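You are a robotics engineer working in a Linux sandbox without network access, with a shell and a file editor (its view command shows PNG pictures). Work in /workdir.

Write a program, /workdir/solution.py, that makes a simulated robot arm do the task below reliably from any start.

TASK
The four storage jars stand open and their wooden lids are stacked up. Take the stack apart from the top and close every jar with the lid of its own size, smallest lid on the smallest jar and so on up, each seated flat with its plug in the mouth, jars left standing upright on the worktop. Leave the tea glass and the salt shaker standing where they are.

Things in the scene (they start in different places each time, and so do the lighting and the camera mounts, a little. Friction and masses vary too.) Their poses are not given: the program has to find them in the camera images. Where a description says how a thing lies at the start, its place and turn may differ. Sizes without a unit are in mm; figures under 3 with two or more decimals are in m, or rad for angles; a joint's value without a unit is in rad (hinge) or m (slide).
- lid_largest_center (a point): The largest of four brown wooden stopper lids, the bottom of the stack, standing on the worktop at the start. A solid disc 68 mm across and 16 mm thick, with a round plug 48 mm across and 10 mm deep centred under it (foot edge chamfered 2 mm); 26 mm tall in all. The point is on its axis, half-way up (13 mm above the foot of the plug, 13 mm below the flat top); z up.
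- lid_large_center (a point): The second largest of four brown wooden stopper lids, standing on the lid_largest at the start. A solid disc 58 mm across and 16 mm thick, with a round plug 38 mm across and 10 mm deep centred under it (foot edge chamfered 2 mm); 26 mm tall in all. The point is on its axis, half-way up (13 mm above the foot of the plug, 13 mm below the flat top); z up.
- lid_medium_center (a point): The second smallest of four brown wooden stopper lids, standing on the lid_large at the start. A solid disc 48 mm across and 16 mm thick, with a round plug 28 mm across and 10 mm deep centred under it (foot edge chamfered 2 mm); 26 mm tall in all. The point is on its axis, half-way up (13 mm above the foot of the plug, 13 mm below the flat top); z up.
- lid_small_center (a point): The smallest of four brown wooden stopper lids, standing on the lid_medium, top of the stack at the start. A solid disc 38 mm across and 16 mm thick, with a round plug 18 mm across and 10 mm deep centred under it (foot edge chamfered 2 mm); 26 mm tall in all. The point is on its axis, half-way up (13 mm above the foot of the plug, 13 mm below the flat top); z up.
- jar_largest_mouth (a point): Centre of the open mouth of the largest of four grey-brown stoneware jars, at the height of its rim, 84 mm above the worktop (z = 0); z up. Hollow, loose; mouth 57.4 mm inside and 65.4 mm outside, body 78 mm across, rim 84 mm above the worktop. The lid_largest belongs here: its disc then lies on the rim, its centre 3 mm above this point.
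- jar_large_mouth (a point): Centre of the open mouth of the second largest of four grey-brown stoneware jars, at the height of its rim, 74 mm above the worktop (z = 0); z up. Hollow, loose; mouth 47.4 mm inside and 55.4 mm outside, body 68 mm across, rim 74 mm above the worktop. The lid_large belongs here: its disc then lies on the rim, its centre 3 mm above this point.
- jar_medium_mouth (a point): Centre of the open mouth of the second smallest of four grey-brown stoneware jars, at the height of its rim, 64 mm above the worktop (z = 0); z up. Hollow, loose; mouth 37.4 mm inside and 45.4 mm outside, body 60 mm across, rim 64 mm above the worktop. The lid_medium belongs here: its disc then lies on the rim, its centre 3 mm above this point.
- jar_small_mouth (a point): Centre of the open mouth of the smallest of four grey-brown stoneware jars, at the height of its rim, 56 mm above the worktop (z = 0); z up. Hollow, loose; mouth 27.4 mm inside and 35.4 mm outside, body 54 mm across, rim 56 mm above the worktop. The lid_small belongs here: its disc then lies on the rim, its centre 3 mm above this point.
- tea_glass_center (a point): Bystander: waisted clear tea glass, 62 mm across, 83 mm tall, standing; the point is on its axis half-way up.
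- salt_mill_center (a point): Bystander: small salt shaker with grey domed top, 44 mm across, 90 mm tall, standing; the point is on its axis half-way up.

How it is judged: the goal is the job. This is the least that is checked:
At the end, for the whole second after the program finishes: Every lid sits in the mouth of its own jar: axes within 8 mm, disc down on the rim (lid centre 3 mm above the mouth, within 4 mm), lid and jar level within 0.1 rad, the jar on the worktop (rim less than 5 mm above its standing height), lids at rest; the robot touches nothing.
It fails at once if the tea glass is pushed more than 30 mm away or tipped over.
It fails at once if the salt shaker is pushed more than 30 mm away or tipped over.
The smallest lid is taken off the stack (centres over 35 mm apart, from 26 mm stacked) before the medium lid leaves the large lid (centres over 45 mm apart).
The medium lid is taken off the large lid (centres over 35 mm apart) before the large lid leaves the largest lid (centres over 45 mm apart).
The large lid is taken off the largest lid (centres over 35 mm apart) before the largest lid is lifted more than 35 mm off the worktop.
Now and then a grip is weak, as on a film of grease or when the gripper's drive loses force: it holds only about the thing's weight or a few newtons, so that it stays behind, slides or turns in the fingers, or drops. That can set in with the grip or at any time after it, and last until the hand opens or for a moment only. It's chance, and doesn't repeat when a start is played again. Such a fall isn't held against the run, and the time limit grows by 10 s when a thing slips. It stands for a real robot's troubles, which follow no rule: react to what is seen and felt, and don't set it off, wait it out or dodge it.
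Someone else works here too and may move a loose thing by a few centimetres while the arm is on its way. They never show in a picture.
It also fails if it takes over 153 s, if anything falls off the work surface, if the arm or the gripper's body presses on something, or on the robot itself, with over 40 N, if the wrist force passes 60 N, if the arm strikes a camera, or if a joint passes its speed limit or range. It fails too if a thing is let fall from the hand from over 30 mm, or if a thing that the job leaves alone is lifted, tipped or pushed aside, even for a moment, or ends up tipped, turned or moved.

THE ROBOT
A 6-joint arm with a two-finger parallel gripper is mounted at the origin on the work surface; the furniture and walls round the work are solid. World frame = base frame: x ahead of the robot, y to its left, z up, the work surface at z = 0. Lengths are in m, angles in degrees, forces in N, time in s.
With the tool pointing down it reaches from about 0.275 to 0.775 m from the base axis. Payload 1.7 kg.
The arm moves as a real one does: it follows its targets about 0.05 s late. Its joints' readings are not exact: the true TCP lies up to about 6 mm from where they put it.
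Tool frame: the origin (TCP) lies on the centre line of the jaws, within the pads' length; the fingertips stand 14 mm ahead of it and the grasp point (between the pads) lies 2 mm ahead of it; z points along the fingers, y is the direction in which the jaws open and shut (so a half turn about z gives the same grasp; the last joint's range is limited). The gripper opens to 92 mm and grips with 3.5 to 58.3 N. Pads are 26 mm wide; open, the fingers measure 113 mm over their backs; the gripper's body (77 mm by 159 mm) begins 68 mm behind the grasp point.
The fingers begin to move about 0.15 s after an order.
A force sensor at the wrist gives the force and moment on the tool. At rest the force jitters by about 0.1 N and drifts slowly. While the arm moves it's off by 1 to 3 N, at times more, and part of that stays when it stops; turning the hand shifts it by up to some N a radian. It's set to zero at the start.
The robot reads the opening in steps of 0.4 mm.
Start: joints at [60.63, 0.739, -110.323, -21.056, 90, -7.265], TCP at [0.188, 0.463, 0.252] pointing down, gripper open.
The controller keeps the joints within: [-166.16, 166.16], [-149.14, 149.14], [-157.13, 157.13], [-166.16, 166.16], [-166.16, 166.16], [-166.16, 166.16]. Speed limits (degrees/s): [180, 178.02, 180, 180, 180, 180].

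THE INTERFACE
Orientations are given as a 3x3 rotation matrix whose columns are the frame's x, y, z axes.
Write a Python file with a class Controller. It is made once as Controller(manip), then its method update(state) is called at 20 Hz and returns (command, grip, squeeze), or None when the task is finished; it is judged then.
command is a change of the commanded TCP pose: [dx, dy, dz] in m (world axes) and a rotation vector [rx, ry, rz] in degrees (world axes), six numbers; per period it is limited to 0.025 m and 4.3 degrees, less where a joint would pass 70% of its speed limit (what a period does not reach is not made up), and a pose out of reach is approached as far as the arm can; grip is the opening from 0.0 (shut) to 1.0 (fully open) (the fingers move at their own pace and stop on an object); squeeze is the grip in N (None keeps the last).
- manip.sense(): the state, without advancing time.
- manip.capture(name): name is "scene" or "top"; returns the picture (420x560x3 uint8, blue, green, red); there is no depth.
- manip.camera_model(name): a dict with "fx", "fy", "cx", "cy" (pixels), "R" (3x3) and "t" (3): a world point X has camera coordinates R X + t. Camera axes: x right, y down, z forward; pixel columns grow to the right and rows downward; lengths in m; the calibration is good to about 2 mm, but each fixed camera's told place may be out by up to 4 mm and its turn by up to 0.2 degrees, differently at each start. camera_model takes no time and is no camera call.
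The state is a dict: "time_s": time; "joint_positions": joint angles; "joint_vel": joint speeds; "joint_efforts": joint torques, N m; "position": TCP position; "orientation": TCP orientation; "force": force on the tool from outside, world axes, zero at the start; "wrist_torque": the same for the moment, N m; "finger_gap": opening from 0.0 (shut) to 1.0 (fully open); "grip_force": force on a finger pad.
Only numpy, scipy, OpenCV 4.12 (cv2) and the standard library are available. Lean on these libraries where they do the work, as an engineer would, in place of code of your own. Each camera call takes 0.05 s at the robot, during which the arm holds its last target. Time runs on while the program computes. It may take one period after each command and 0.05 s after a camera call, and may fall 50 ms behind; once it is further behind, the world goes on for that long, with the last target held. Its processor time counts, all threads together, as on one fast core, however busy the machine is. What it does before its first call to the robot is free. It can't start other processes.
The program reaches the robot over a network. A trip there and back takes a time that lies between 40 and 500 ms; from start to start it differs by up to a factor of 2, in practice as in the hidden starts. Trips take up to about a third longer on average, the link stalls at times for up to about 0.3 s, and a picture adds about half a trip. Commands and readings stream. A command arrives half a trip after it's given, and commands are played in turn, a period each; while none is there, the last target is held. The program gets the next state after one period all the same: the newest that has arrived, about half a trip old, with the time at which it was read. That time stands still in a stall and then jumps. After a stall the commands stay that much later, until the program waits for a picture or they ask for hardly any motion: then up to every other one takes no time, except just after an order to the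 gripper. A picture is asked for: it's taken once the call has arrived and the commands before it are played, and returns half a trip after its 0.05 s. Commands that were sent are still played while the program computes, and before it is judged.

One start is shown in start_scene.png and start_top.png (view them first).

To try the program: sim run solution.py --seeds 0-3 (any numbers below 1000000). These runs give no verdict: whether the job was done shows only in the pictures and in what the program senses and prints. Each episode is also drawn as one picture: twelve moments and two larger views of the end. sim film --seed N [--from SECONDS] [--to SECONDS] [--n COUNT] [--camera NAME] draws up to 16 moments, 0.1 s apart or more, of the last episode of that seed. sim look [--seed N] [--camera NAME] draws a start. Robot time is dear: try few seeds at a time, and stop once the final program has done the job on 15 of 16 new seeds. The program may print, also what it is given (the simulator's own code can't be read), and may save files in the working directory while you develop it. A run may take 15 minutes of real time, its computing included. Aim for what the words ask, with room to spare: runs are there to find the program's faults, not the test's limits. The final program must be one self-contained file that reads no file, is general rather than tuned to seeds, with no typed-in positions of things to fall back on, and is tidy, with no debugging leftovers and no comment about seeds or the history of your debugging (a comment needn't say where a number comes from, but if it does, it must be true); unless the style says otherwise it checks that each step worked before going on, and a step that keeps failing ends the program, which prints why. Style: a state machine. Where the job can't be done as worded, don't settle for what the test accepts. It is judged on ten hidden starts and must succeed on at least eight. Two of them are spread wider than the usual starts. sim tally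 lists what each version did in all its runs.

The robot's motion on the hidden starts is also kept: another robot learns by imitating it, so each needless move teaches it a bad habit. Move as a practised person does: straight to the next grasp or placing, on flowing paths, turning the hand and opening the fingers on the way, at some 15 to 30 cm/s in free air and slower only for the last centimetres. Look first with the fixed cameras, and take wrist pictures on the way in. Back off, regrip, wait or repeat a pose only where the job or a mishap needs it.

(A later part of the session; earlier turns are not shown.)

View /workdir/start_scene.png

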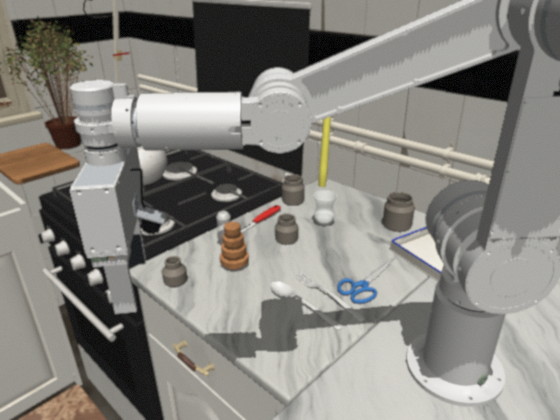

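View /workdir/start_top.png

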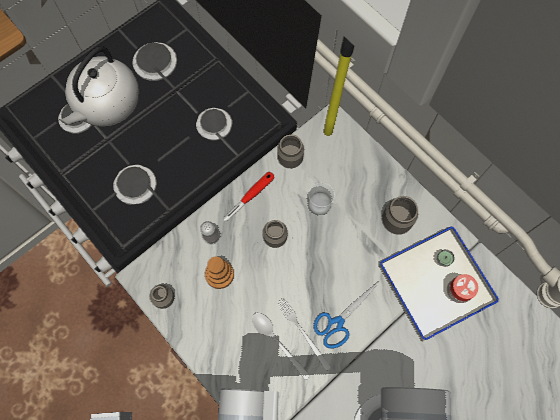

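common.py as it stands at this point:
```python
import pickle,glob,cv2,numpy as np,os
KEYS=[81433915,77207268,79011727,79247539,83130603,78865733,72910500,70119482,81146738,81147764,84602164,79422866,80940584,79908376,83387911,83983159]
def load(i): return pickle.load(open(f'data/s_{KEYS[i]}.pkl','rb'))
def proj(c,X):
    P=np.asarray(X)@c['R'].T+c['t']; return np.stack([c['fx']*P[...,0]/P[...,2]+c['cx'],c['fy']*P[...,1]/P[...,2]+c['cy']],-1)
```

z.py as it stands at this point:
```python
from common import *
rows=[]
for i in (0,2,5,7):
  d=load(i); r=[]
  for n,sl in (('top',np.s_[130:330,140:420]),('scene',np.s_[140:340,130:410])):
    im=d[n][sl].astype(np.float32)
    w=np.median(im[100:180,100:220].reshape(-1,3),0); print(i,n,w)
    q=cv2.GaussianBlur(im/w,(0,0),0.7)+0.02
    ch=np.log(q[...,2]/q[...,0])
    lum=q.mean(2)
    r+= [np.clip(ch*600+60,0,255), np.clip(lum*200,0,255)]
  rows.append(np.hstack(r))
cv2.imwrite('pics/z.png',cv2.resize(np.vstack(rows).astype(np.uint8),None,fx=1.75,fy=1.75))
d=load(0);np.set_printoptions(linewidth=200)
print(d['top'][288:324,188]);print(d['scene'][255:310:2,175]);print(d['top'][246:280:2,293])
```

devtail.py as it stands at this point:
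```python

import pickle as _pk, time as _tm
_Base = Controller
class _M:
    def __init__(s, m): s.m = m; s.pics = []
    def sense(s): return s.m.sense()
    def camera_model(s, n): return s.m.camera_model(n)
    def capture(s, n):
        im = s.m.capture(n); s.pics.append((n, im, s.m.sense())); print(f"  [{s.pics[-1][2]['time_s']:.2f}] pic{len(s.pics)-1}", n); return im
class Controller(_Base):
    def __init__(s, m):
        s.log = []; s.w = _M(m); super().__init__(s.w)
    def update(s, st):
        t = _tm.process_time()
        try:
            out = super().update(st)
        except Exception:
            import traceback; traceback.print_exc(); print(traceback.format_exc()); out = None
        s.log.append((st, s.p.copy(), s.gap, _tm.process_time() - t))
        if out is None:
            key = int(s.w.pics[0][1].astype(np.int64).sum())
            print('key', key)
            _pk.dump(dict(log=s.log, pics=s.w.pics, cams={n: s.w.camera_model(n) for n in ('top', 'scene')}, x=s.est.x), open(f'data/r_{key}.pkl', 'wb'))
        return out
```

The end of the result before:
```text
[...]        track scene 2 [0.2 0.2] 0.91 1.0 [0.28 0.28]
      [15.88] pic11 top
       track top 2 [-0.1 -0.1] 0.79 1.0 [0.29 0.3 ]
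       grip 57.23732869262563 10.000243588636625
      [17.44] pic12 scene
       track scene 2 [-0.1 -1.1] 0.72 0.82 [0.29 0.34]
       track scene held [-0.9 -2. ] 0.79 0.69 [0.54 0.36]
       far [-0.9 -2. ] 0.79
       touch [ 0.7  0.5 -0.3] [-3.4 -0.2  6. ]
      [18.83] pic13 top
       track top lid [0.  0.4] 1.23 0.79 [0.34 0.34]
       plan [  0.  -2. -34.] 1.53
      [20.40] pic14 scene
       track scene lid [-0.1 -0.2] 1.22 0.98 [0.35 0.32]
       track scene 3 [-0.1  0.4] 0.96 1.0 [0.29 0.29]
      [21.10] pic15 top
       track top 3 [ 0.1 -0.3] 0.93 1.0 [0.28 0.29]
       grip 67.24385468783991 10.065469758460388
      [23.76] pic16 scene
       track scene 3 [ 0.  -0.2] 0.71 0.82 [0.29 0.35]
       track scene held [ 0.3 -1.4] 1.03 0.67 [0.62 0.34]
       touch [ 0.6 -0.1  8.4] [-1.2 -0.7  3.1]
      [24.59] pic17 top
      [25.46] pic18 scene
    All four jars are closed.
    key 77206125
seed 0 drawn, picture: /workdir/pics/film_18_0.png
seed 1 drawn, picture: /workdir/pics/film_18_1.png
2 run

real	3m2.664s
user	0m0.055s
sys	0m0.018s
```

View /workdir/pics/film_18_0.png

```bash
cd /workdir; cat > show.py <<'E'
import sys,pickle,cv2,numpy as np
from common import proj
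def sheet(keys,out='pics/z.png',names=('scene',),W=45,z=2.6):
    rows=[]
    for key in keys:
        d=pickle.load(open(f'data/r_{key}.pkl','rb')); t=[]
        for i,(n,im,st) in enumerate(d['pics']):
            if i<2 or n not in names: continue
            u,v=proj(d['cams'][n],st['position']-[0,0,.02]).astype(int)
            c=cv2.resize(cv2.getRectSubPix(im,(2*W,2*W),(float(u),float(v))),None,fx=z,fy=z,interpolation=cv2.INTER_CUBIC)
            cv2.putText(c,str(i),(2,14),0,.5,(0,0,255)); t.append(c)
        while len(t)%8: t.append(t[0]*0)
        rows+=[np.hstack(t[k:k+8]) for k in range(0,len(t),8)]
    cv2.imwrite(out,np.vstack(rows))
if __name__=='__main__': sheet(sys.argv[1:])
E
python3 show.py 81437250 77206125; python3 -c "
import matplotlib; print(matplotlib.__version__)"; python3 - <<'E'
import pickle,numpy as np
np.set_printoptions(precision=1,suppress=True,linewidth=200)
d=pickle.load(open('/workdir/data/r_81437250.pkl','rb'))
print(d['x'][:19]*1000)
for st,p,g,c in d['log']:
    if 2.8<st['time_s']<8.4 or 12.3<st['time_s']<13.9: print(f"{st['time_s']:.2f}",st['position']*1000,(p-st['position'])*1000,st['force'],st['wrist_torque']*100,f"{g*1000:.0f} {st['finger_gap']*92:.1f} {st['grip_force']:.1f} c{c*1000:.0f}")
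E
```

View /workdir/pics/z.png

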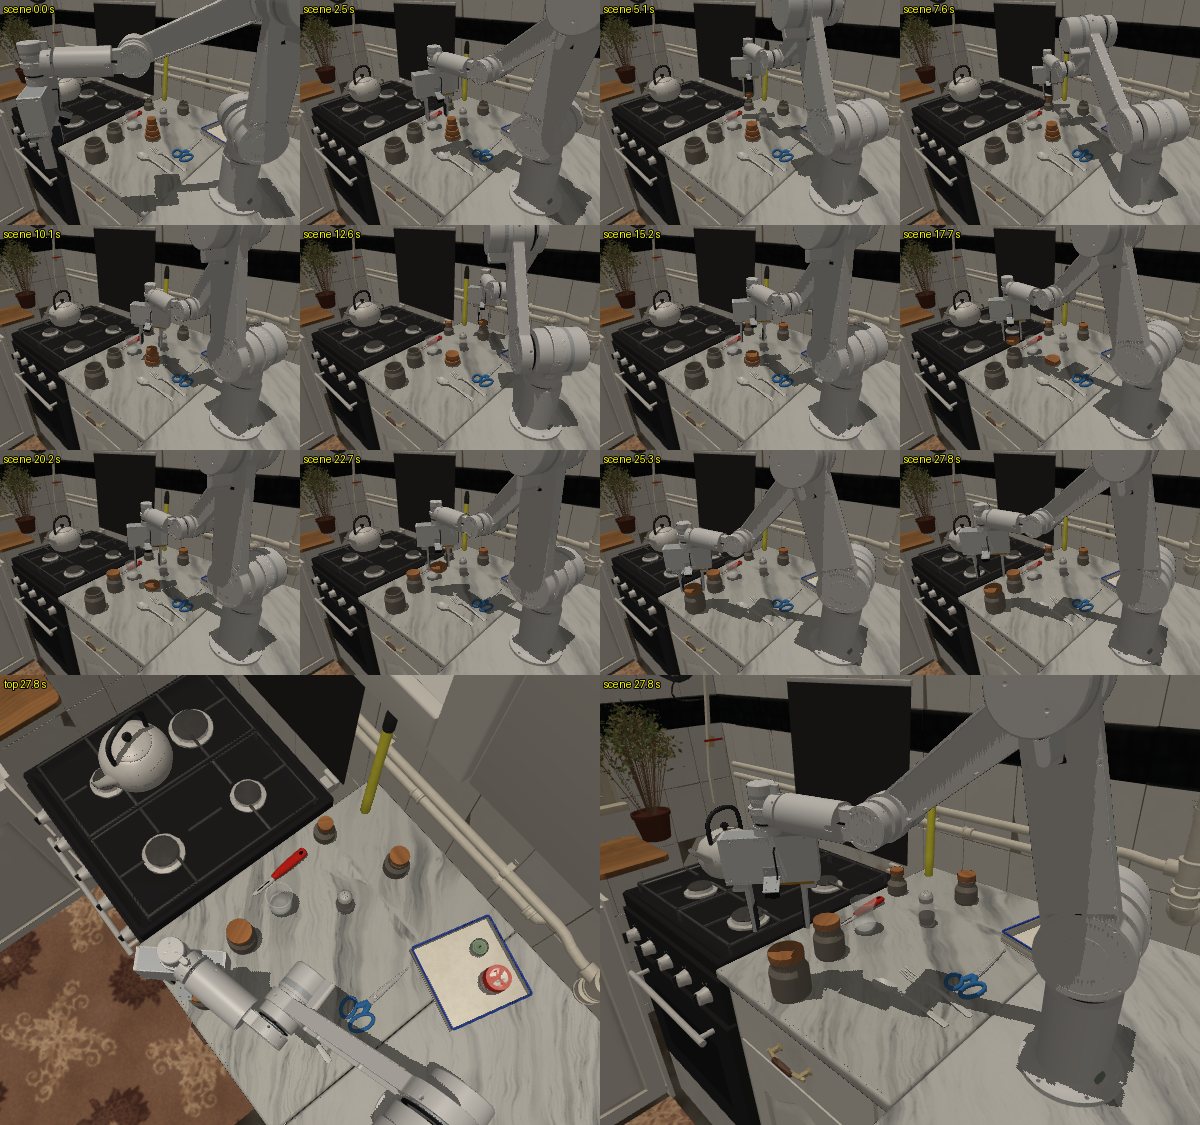

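```text
[ 0.3 -1.  -0.5 -1.4 -0.8 -1.2 -1.2  1.3  1.6  0.7  2.1  0.7 -1.9 -1.5  1.  -0.   1.9 -0.6 17.3]
2.86 [409.9  59.5 149.2] [ 12.8 -20.3 -16.9] [ 2.4 -4.3  0.5] [-15.1  -9.1  -3. ] 64 64.0 0.0 c0
2.90 [414.3  52.1 146.5] [  8.6 -13.2 -16.6] [ 2.9 -4.5  0.8] [-16.   -9.7  -3.3] 64 64.0 0.0 c0
2.96 [418.9  44.3 142.1] [  4.   -5.4 -13.6] [ 1.9 -3.5  1. ] [-16.9 -10.1  -3.5] 64 64.0 0.0 c0
3.01 [421.2  40.2 137.6] [  1.6  -1.3 -10.4] [ 0.7 -5.1 -0.2] [-17.5  -6.5  -3.7] 64 64.0 0.0 c33
3.23 [422.1  38.4 128.6] [ 0.6  0.7 -3.7] [ 1.9 -3.1 -0.2] [-11.6  -7.3  -3.7] 64 64.0 0.0 c0
3.29 [422.2  38.4 128.6] [ 0.5  0.9 -7.4] [ 1.8 -3.  -0.2] [-11.9  -5.8  -2.9] 64 64.0 0.0 c0
3.34 [422.8  38.3 129.1] [ -0.2   1.1 -11.6] [ 1.8 -3.5 -0.2] [-12.2  -4.   -3.9] 64 64.0 0.0 c0
3.40 [424.2  38.2 129.2] [ -1.7   1.3 -15.5] [ 1.6 -3.3  1.1] [-10.9  -6.7  -3.6] 64 64.0 0.0 c0
3.45 [424.9  38.2 127.1] [ -2.4   1.3 -17. ] [ 1.7 -3.   1.4] [-11.2  -7.2  -2.9] 64 64.0 0.0 c0
3.49 [424.7  38.3 123.6] [ -2.2   1.2 -15.8] [ 2.4 -2.3 -0.1] [-10.4  -8.3  -3.1] 64 64.0 0.0 c0
3.54 [423.6  38.5 118.8] [ -1.    1.  -12.3] [ 2.3 -3.3 -1.7] [-11.3  -5.4  -3. ] 64 64.0 0.0 c1
3.60 [423.   38.8 114. ] [-0.5  0.8 -7.5] [ 1.3 -2.7 -1. ] [-11.   -5.6  -3.4] 0 64.0 0.0 c0
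3.65 [422.8  38.9 110.3] [-0.3  0.7 -3.8] [ 1.4 -3.1 -0.7] [-11.5  -7.2  -3.9] 0 64.0 0.0 c0
3.70 [422.3  39.  107.2] [ 0.3  0.5 -0.7] [ 1.8 -3.3 -0.2] [-11.3  -6.7  -3.4] 0 64.0 0.0 c24
3.91 [421.8  39.5 105.4] [0.7 0.  1.1] [ 2.1 -2.9 -0.1] [-11.4  -6.6  -3. ] 0 54.8 0.0 c0
3.98 [421.8  39.6 105.4] [ 0.8 -0.1  1.1] [ 1.8 -3.3 -0. ] [-14.4  -6.8  -3.3] 0 39.2 0.0 c0
4.03 [421.8  39.6 105.5] [ 0.7 -0.1  2.4] [ 1.7 -2.8 -0.3] [-11.2  -7.2  -2.6] 0 37.2 10.0 c6
4.08 [421.9  39.7 105.7] [ 0.7 -0.2  4.7] [ 2. -3. -0.] [-10.1  -6.9  -3.5] 0 37.2 10.0 c0
4.13 [422.   39.7 106. ] [ 0.6 -0.2  9.4] [ 1.9 -3.5 -0.2] [-11.2  -6.8  -3.8] 0 37.2 10.0 c0
4.18 [422.2  39.7 106.6] [ 1.  -0.6 15.5] [ 2.2 -3.6 -0.4] [-11.9  -7.4  -3. ] 0 37.2 10.0 c0
4.22 [422.   39.7 107.5] [ 4.  -2.1 21. ] [ 2.2 -3.5 -0.2] [-11.8  -8.1  -3.1] 0 37.2 10.0 c0
4.28 [421.   39.8 109.9] [10.1 -5.  23.6] [ 1.9 -3.  -1.1] [-11.6  -6.5  -3. ] 0 37.2 10.0 c2
4.33 [420.6  39.8 114.4] [18.2 -9.3 22.4] [ 1.1 -2.9 -1.2] [-11.8  -4.9  -3.6] 0 37.2 10.0 c0
4.37 [421.1  39.8 118.9] [ 27.5 -14.8  19.5] [ 0.2 -2.5 -1.6] [-11.3  -0.4  -3.4] 0 37.2 10.0 c0
4.43 [425.7  39.  129.7] [ 34.4 -20.5   8.8] [-0.  -2.3 -0.1] [-6.5  0.1 -3.8] 0 37.2 10.0 c0
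4.47 [430.   37.5 134.7] [ 42.2 -25.8   3.8] [ 0.8 -0.8 -0.9] [-5.4  1.4 -3.5] 0 37.2 10.0 c0
4.53 [441.9  32.1 142.6] [ 42.4 -27.1  -4.1] [ 2.1 -1.  -0.1] [-7.3 -0.6 -3.6] 0 37.2 10.0 c0
4.57 [449.2  28.5 144.9] [ 47.2 -30.2  -6.4] [ 2.2 -2.  -0.1] [-7.1 -0.5 -3.4] 0 37.2 10.0 c0
4.62 [463.1  21.  145.9] [ 45.4 -29.5  -7.4] [ 3.1 -3.7  0.4] [-9.3 -4.1 -3.7] 0 37.2 10.0 c0
4.68 [477.1  12.9 144.4] [ 43.5 -28.2  -5.9] [ 1.2 -5.6  0.7] [-11.8  -6.4  -3.9] 0 37.2 10.0 c0
4.73 [489.    6.1 143. ] [ 43.7 -28.1  -4.5] [ 2.9 -3.8  0.9] [-11.3  -6.5  -3.7] 0 37.2 10.0 c0
4.77 [496.9   1.5 142.4] [ 47.9 -30.3  -3.9] [ 0.4 -5.   0.1] [-10.8  -5.3  -3. ] 0 37.2 10.0 c0
4.83 [513.   -7.4 142. ] [ 44.  -28.1  -3.5] [ 2.  -3.2 -1.2] [-10.6  -5.2  -3.7] 0 37.2 10.0 c0
4.88 [523.1 -13.  142.1] [ 45.9 -29.3  -3.6] [ 1.9 -4.3 -0.3] [-10.8  -5.9  -4. ] 0 37.2 10.0 c0
4.93 [537.3 -20.8 142.4] [ 43.8 -28.2  -3.9] [ 3.1 -1.6  0.6] [-9.8 -4.9 -3.7] 0 37.2 10.0 c0
4.98 [549.5 -27.5 142.6] [ 43.7 -28.3  -4.1] [ 3.5 -3.1  0.9] [-10.5  -6.2  -3.4] 0 37.2 10.0 c0
5.03 [559.6 -33.1 142.7] [ 45.7 -29.5  -4.2] [ 2.7 -3.2 -0.9] [-11.1  -5.7  -2.9] 0 37.2 10.0 c0
5.08 [573.8 -40.9 142.9] [ 43.6 -28.5  -4.4] [ 1.9 -3.3 -2. ] [-11.2  -5.9  -3.1] 0 37.2 10.0 c0
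5.13 [585.9 -47.5 142.9] [ 43.6 -28.5  -4.4] [-0.3 -3.5 -2.6] [-10.8  -5.8  -3.3] 0 37.2 10.0 c0
5.18 [598.  -54.2 143. ] [ 43.5 -28.6  -4.5] [ 1.8 -5.5 -1.3] [-10.6  -5.9  -3.5] 0 37.2 10.0 c0
5.22 [606.1 -58.7 143.1] [ 46.9 -30.5  -4.7] [ 3.4 -4.5 -0.2] [-10.7  -6.8  -3.7] 0 37.2 10.0 c1
5.28 [622.3 -67.6 143.2] [ 40.2 -26.9  -6.8] [ 2.8 -4.  -0.7] [-10.6  -6.5  -3.6] 0 37.2 10.0 c0
5.33 [632.4 -73.2 143.3] [ 37.4 -25.4 -10.9] [ 1.5 -3.  -1.5] [-11.2  -5.8  -3. ] 0 37.2 10.0 c0
5.38 [646.5 -80.9 143.4] [ 28.6 -20.7 -17.2] [ 1.5 -2.5 -0.6] [-11.   -7.9  -3.2] 0 37.2 10.0 c0
5.42 [656.1 -86.2 143.4] [ 22.4 -17.3 -25.6] [ 1.7 -2.5 -0.6] [-13.8 -10.   -2.9] 0 37.2 10.0 c1
5.46 [663.2 -89.9 142.9] [ 16.7 -14.3 -33.7] [ 1.6 -3.7  1.1] [-14.6 -11.9  -3.6] 0 37.2 10.0 c0
5.53 [674.4 -95.9 139. ] [  5.7  -8.5 -36.7] [ 2.5 -3.7  2.3] [-15.8 -14.5  -3.8] 0 37.2 10.0 c0
5.58 [679.7 -99.  130.9] [  0.5  -5.4 -33.5] [ 1.8 -3.2  1.5] [-14.6 -10.2  -3.5] 0 37.2 10.0 c0
5.63 [ 682.  -100.4  121.5] [ -1.8  -4.  -26.7] [ 1.2 -2.6  0.2] [-14.3 -11.5  -3.2] 0 37.2 10.0 c0
5.67 [ 682.4 -100.8  114.9] [ -2.3  -3.6 -21.4] [ 3.3 -2.9 -0. ] [-12.5 -10.8  -3.6] 0 37.2 10.0 c0
5.71 [ 682.4 -100.8  107.6] [ -2.2  -3.3 -15. ] [ 2.7 -4.4  0. ] [-11.5  -8.6  -3.3] 0 37.2 10.0 c34
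5.97 [ 680.5 -102.7   95.2] [-0.3 -1.2 -3.3] [ 2.4 -3.1  0.4] [-12.1  -7.6  -4.1] 0 37.2 10.0 c0
6.00 [ 680.5 -103.    95.2] [-0.2 -0.5 -4.7] [ 2.3 -2.7  0.1] [-11.1  -6.8  -4. ] 0 37.2 10.0 c0
6.07 [ 680.6 -103.4   95.3] [-0.3  0.4 -6.5] [ 1.9 -2.7  0.2] [-11.1  -6.5  -3.8] 0 37.2 10.0 c0
6.10 [ 680.8 -103.5   95.3] [-0.5  0.8 -8.1] [ 2.  -2.6  0.1] [-10.7  -7.5  -3.8] 0 37.2 10.0 c0
6.17 [ 681.2 -103.6   94.4] [-0.7  1.2 -8.9] [ 1.6 -3.   0.4] [-11.   -7.9  -2.9] 0 37.2 10.0 c0
6.22 [ 681.2 -103.6   93. ] [-0.8  1.4 -9.1] [ 1.7 -3.8  0.3] [-10.9  -6.1  -3.4] 0 37.2 10.0 c0
6.26 [ 681.3 -103.6   91.6] [-0.8  1.6 -9.4] [ 1.2 -3.4  0.3] [-11.2  -7.3  -2.3] 0 37.2 10.0 c0
6.31 [ 681.2 -103.6   89.5] [-0.7  1.8 -9. ] [ 1.2 -3.5 -0.2] [-10.7  -7.6  -3.5] 0 37.2 10.0 c0
6.37 [ 680.9 -103.5   86.7] [-0.4  1.8 -7.9] [ 1.5 -3.3 -0.3] [-11.   -6.6  -3. ] 0 37.2 10.0 c0
6.42 [ 680.6 -103.5   84.5] [-0.1  1.8 -7.3] [ 1.1 -2.7 -0.7] [-11.3  -6.   -3.6] 0 37.2 10.0 c0
6.45 [ 680.5 -103.4   83.1] [ 0.   1.8 -7.7] [ 1.8 -2.7 -0.4] [-10.1  -7.   -3.9] 0 37.2 10.0 c0
6.51 [ 680.4 -103.4   81. ] [ 0.1  1.8 -6.9] [ 0.8 -3.3 -0.4] [-11.   -6.3  -2.7] 0 37.2 10.0 c0
6.57 [ 680.4 -103.4   79. ] [ 0.1  1.8 -5.8] [ 1.2 -3.6 -0.4] [-10.7  -5.5  -3.2] 0 37.2 10.0 c0
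6.61 [ 680.4 -103.4   77.6] [ 0.1  1.8 -5.3] [ 1.7 -3.  -0.2] [-11.4  -6.3  -3.6] 0 37.2 10.0 c0
6.65 [ 680.4 -103.4   76.2] [ 0.1  1.8 -4.2] [ 2.3 -3.1 -0.3] [-11.   -7.9  -3.1] 0 37.2 10.0 c0
6.72 [ 680.3 -103.2   74.2] [ 0.2  1.6 -2.5] [ 2.3 -3.3  0.2] [-11.8  -7.2  -3.6] 0 37.2 10.0 c0
6.77 [ 680.2 -102.9   73. ] [ 0.3  1.3 -1.9] [ 1.8 -3.1 -0.5] [-11.1  -6.1  -4. ] 0 37.2 10.0 c0
6.82 [ 680.3 -102.6   72.3] [ 0.2  0.9 -1.8] [ 1.9 -3.1  0.1] [-12.6  -6.2  -3.3] 0 37.2 10.0 c0
6.87 [ 680.4 -102.3   72.1] [ 0.1  0.7 -2.2] [ 1.8 -3.   0.9] [-13.1  -4.3  -3.9] 0 37.2 10.0 c0
6.92 [ 680.6 -102.1   72.2] [-0.1  0.5 -2.8] [ 1.4 -2.9  0.8] [-12.1  -3.8  -3.4] 0 37.2 10.0 c0
6.97 [ 680.8 -101.9   72. ] [-0.3  0.3 -3.3] [ 1.6 -3.1  1. ] [-12.7  -3.8  -2.6] 0 37.2 10.0 c0
7.01 [ 680.9 -101.9   71.7] [-0.4  0.2 -3.6] [ 1.7 -3.2  1.2] [-14.2  -4.   -2.3] 0 37.2 10.0 c0
7.05 [ 680.9 -101.8   71.2] [-0.4  0.2 -3.7] [ 1.8 -3.4  1.2] [-14.6  -5.4  -2.9] 0 37.2 10.0 c0
7.10 [ 680.9 -101.7   70.6] [-0.4  0.1 -3.6] [ 1.9 -2.9  1.3] [-14.8  -4.9  -2.3] 0 37.2 10.0 c0
7.17 [ 680.8 -101.6   69.5] [-0.3  0.  -2.9] [ 1.9 -2.6  1.6] [-15.2  -6.8  -3.6] 0 37.6 10.0 c0
7.22 [ 680.7 -101.6   68.7] [-0.2 -0.  -2.4] [ 1.8 -2.8  0.8] [-15.   -6.7  -3. ] 0 37.6 10.0 c0
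7.25 [ 680.7 -101.6   68.3] [-0.2 -0.1 -1.9] [ 1.8 -2.9  0.5] [-15.2  -7.   -3.6] 0 37.6 10.0 c0
7.32 [ 680.6 -101.5   67.4] [-0.1 -0.1 -1.1] [ 2.1 -3.   0.9] [-15.7  -6.4  -3.7] 0 37.6 10.0 c0
7.36 [ 680.6 -101.5   67. ] [-0.1 -0.1 -0.7] [ 2.1 -3.2  0.9] [-15.1  -7.1  -2.4] 0 37.6 10.0 c0
7.42 [ 680.5 -101.5   66.6] [-0.  -0.1 -0.3] [ 1.7 -3.1  0.8] [-16.   -6.5  -2.8] 0 37.6 10.0 c0
7.46 [ 680.5 -101.5   66.6] [-0.  -0.1 -0.2] [ 1.9 -3.1  0.8] [-15.3  -6.1  -4.1] 0 37.6 10.0 c0
7.50 [ 680.5 -101.5   66.6] [-0.  -0.2 -0.2] [ 2.  -3.3  0.8] [-15.   -6.5  -3. ] 0 37.6 10.0 c0
7.56 [ 680.5 -101.4   66.6] [-0.  -0.2  0. ] [ 2.  -3.2  0.8] [-15.3  -6.   -3.8] 52 37.6 10.0 c4
7.61 [ 680.5 -101.5   66.6] [-0.  -0.2 -0. ] [ 2.  -3.2  0.8] [-14.7  -7.   -3. ] 52 37.6 10.0 c38
7.85 [ 680.5 -101.4   66.5] [-0.  -0.2  0. ] [ 2.  -2.9 -0.1] [-9.9 -7.8 -3.6] 52 40.4 0.0 c0
7.89 [ 680.5 -101.4   66.5] [-0.  -0.2  1.5] [ 2.1 -2.9  0. ] [-11.2  -6.   -3.2] 52 46.8 0.0 c20
7.94 [ 680.5 -101.4   66.5] [-0.  -0.2  4. ] [ 2.  -2.9  0. ] [-11.6  -6.3  -3.1] 52 50.0 0.0 c0
8.01 [ 680.5 -101.4   66.5] [ 0.  -0.3  8.9] [ 2.  -3.   0.1] [-11.1  -6.6  -3.8] 52 51.6 0.0 c0
8.05 [ 680.5 -101.4   66.5] [ 0.  -0.2 15.7] [ 2.  -2.9 -0.1] [-11.2  -7.   -3.4] 52 51.6 0.0 c1
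8.10 [ 680.2 -101.3   66.6] [ 0.3 -0.3 24.5] [ 2.2 -2.9 -0. ] [-10.8  -8.4  -4. ] 52 52.0 0.0 c0
8.16 [ 679.1 -101.    68.3] [ 0.6 -0.1 33.4] [ 1.2 -3.1 -0.9] [-11.6  -7.4  -3.3] 52 52.0 0.0 c0
8.20 [ 678.3 -100.8   71.8] [-1.5  1.3 39.3] [ 0.9 -2.4 -0.8] [-11.5  -7.5  -3.2] 52 52.0 0.0 c1
8.26 [ 677.7 -100.7   80.3] [-5.5  3.7 37.7] [ 2.8 -3.6 -1.1] [-11.6  -7.1  -3.5] 52 52.0 0.0 c0
8.31 [ 677.4 -100.6   90.4] [-11.8   7.2  32.4] [ 2.  -3.9 -1. ] [-12.7  -9.1  -2.7] 52 52.0 0.0 c0
8.36 [ 677.1 -100.1  102.4] [-20.2  11.5  23.1] [ 1.6 -5.8  0.4] [-13.6 -10.3  -2.5] 52 52.0 0.0 c0
8.39 [676.6 -99.3 110.6] [-30.4  16.7  15.4] [ 2.8 -3.9  2.2] [-13.5 -13.   -2.7] 52 52.0 0.0 c0
12.31 [ 535.4 -220.8  120.1] [ -1.5  -2.8 -19. ] [ 1.8 -4.5 -1. ] [-17.5  -4.1  -3.6] 0 47.2 10.0 c1
12.37 [ 535.5 -221.5  111.2] [ -1.5  -2.2 -11. ] [ 1.6 -3.4 -2.1] [-16.2  -6.3  -4.6] 0 47.2 10.0 c48
12.58 [ 534.5 -221.7  102.2] [-0.4 -2.1 -2.8] [ 1.6 -3.7 -0.2] [-13.7  -5.9  -4.4] 0 47.2 10.0 c0
12.62 [ 534.4 -222.   102.2] [-0.2 -2.  -4.6] [ 1.5 -3.8 -0.2] [-14.2  -5.1  -4.3] 0 47.2 10.0 c0
12.69 [ 534.4 -222.6  102.5] [-0.2 -1.5 -6.5] [ 1.3 -4.  -0.2] [-15.   -5.2  -4.4] 0 47.2 10.0 c0
12.72 [ 534.6 -223.   102.5] [-0.4 -1.3 -8.3] [ 1.5 -3.9  0.2] [-15.3  -5.6  -3.9] 0 47.2 10.0 c0
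12.78 [ 534.7 -223.4  101.9] [-0.5 -0.9 -9.3] [ 1.4 -3.6 -0.3] [-13.7  -5.7  -4. ] 0 47.2 10.0 c0
12.82 [ 534.9 -223.8  100.3] [-0.6 -0.6 -9.5] [ 1.4 -3.8 -0.1] [-14.3  -5.8  -3.6] 0 47.2 10.0 c0
12.89 [ 534.8 -224.1   97.2] [-0.5 -0.3 -8.1] [ 1.1 -4.2 -0.5] [-15.6  -5.4  -3.9] 0 47.2 10.0 c0
12.93 [ 534.7 -224.2   95.3] [-0.4 -0.3 -8. ] [ 1.5 -4.1 -0.6] [-14.3  -4.5  -4.4] 0 47.2 10.0 c0
12.99 [ 534.8 -224.4   93.3] [-0.5 -0.1 -7.7] [ 1.4 -4.5 -0.2] [-15.   -5.2  -4.7] 0 47.2 10.0 c0
13.03 [ 534.9 -224.5   92. ] [-0.6  0.  -8.1] [ 1.6 -4.2  0.1] [-14.6  -6.1  -4.3] 0 47.2 10.0 c1
13.07 [ 534.9 -224.6   90.8] [-0.6  0.1 -7.7] [ 1.9 -3.5 -0.2] [-14.4  -5.6  -4.4] 0 47.2 10.0 c0
13.12 [ 534.8 -224.5   88.9] [-0.5  0.1 -6.7] [ 1.  -3.5 -0. ] [-15.1  -4.6  -4. ] 0 47.2 10.0 c0
13.18 [ 534.6 -224.5   86.4] [-0.3 -0.  -4.5] [ 1.4 -3.6 -0.1] [-13.9  -4.9  -4.2] 0 47.2 10.0 c0
13.24 [ 534.5 -224.4   84.3] [-0.2 -0.1 -2.7] [ 1.5 -3.7 -0.7] [-15.2  -4.8  -3.6] 0 47.2 10.0 c1
13.28 [ 534.5 -224.4   83.4] [-0.2 -0.1  0. ] [-0.1 -3.5  7.4] [ 1.5 14.8 -3.1] 62 47.2 10.0 c4
13.34 [ 535.  -224.7   83.4] [-0.7  0.2  0. ] [ 0.6 -3.6  6.2] [-3.6  9.6 -2.8] 62 47.2 10.0 c30
13.59 [ 534.8 -224.5   82.9] [-0.5  0.1  0.5] [ 1.6 -4.   0.1] [-14.6  -6.2  -4.3] 62 52.8 0.0 c1
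13.62 [ 534.5 -224.4   82.7] [-0.2 -0.1  2.1] [ 1.1 -3.9 -0.1] [-15.6  -5.3  -4.8] 62 57.6 0.0 c12
13.68 [ 534.4 -224.3   82.5] [-0.1 -0.2  4.7] [ 1.6 -3.9  0.1] [-14.7  -5.   -3.8] 62 60.8 0.0 c0
13.72 [ 534.3 -224.3   82.4] [-0.  -0.2  9.5] [ 1.1 -4.   0.1] [-14.9  -5.7  -4.1] 62 61.6 0.0 c1
13.79 [ 533.9 -224.1   82.4] [ 0.4 -0.3 16.3] [ 1.2 -4.5  0.1] [-14.4  -5.9  -4.2] 62 62.0 0.0 c0
13.82 [ 533.6 -223.9   82.8] [ 0.2  0.7 24.2] [ 0.9 -4.1 -0.5] [-15.7  -5.1  -4.7] 62 62.0 0.0 c0
13.88 [ 532.8 -223.4   85.2] [-0.5  3.7 29.4] [ 0.7 -4.6 -0.9] [-14.8  -5.2  -4.4] 62 62.0 0.0 c0
Traceback (most recent call last):
  File "<string>", line 2, in <module>
    import matplotlib; print(matplotlib.__version__)
    ^^^^^^^^^^^^^^^^^
ModuleNotFoundError: No module named 'matplotlib'
```

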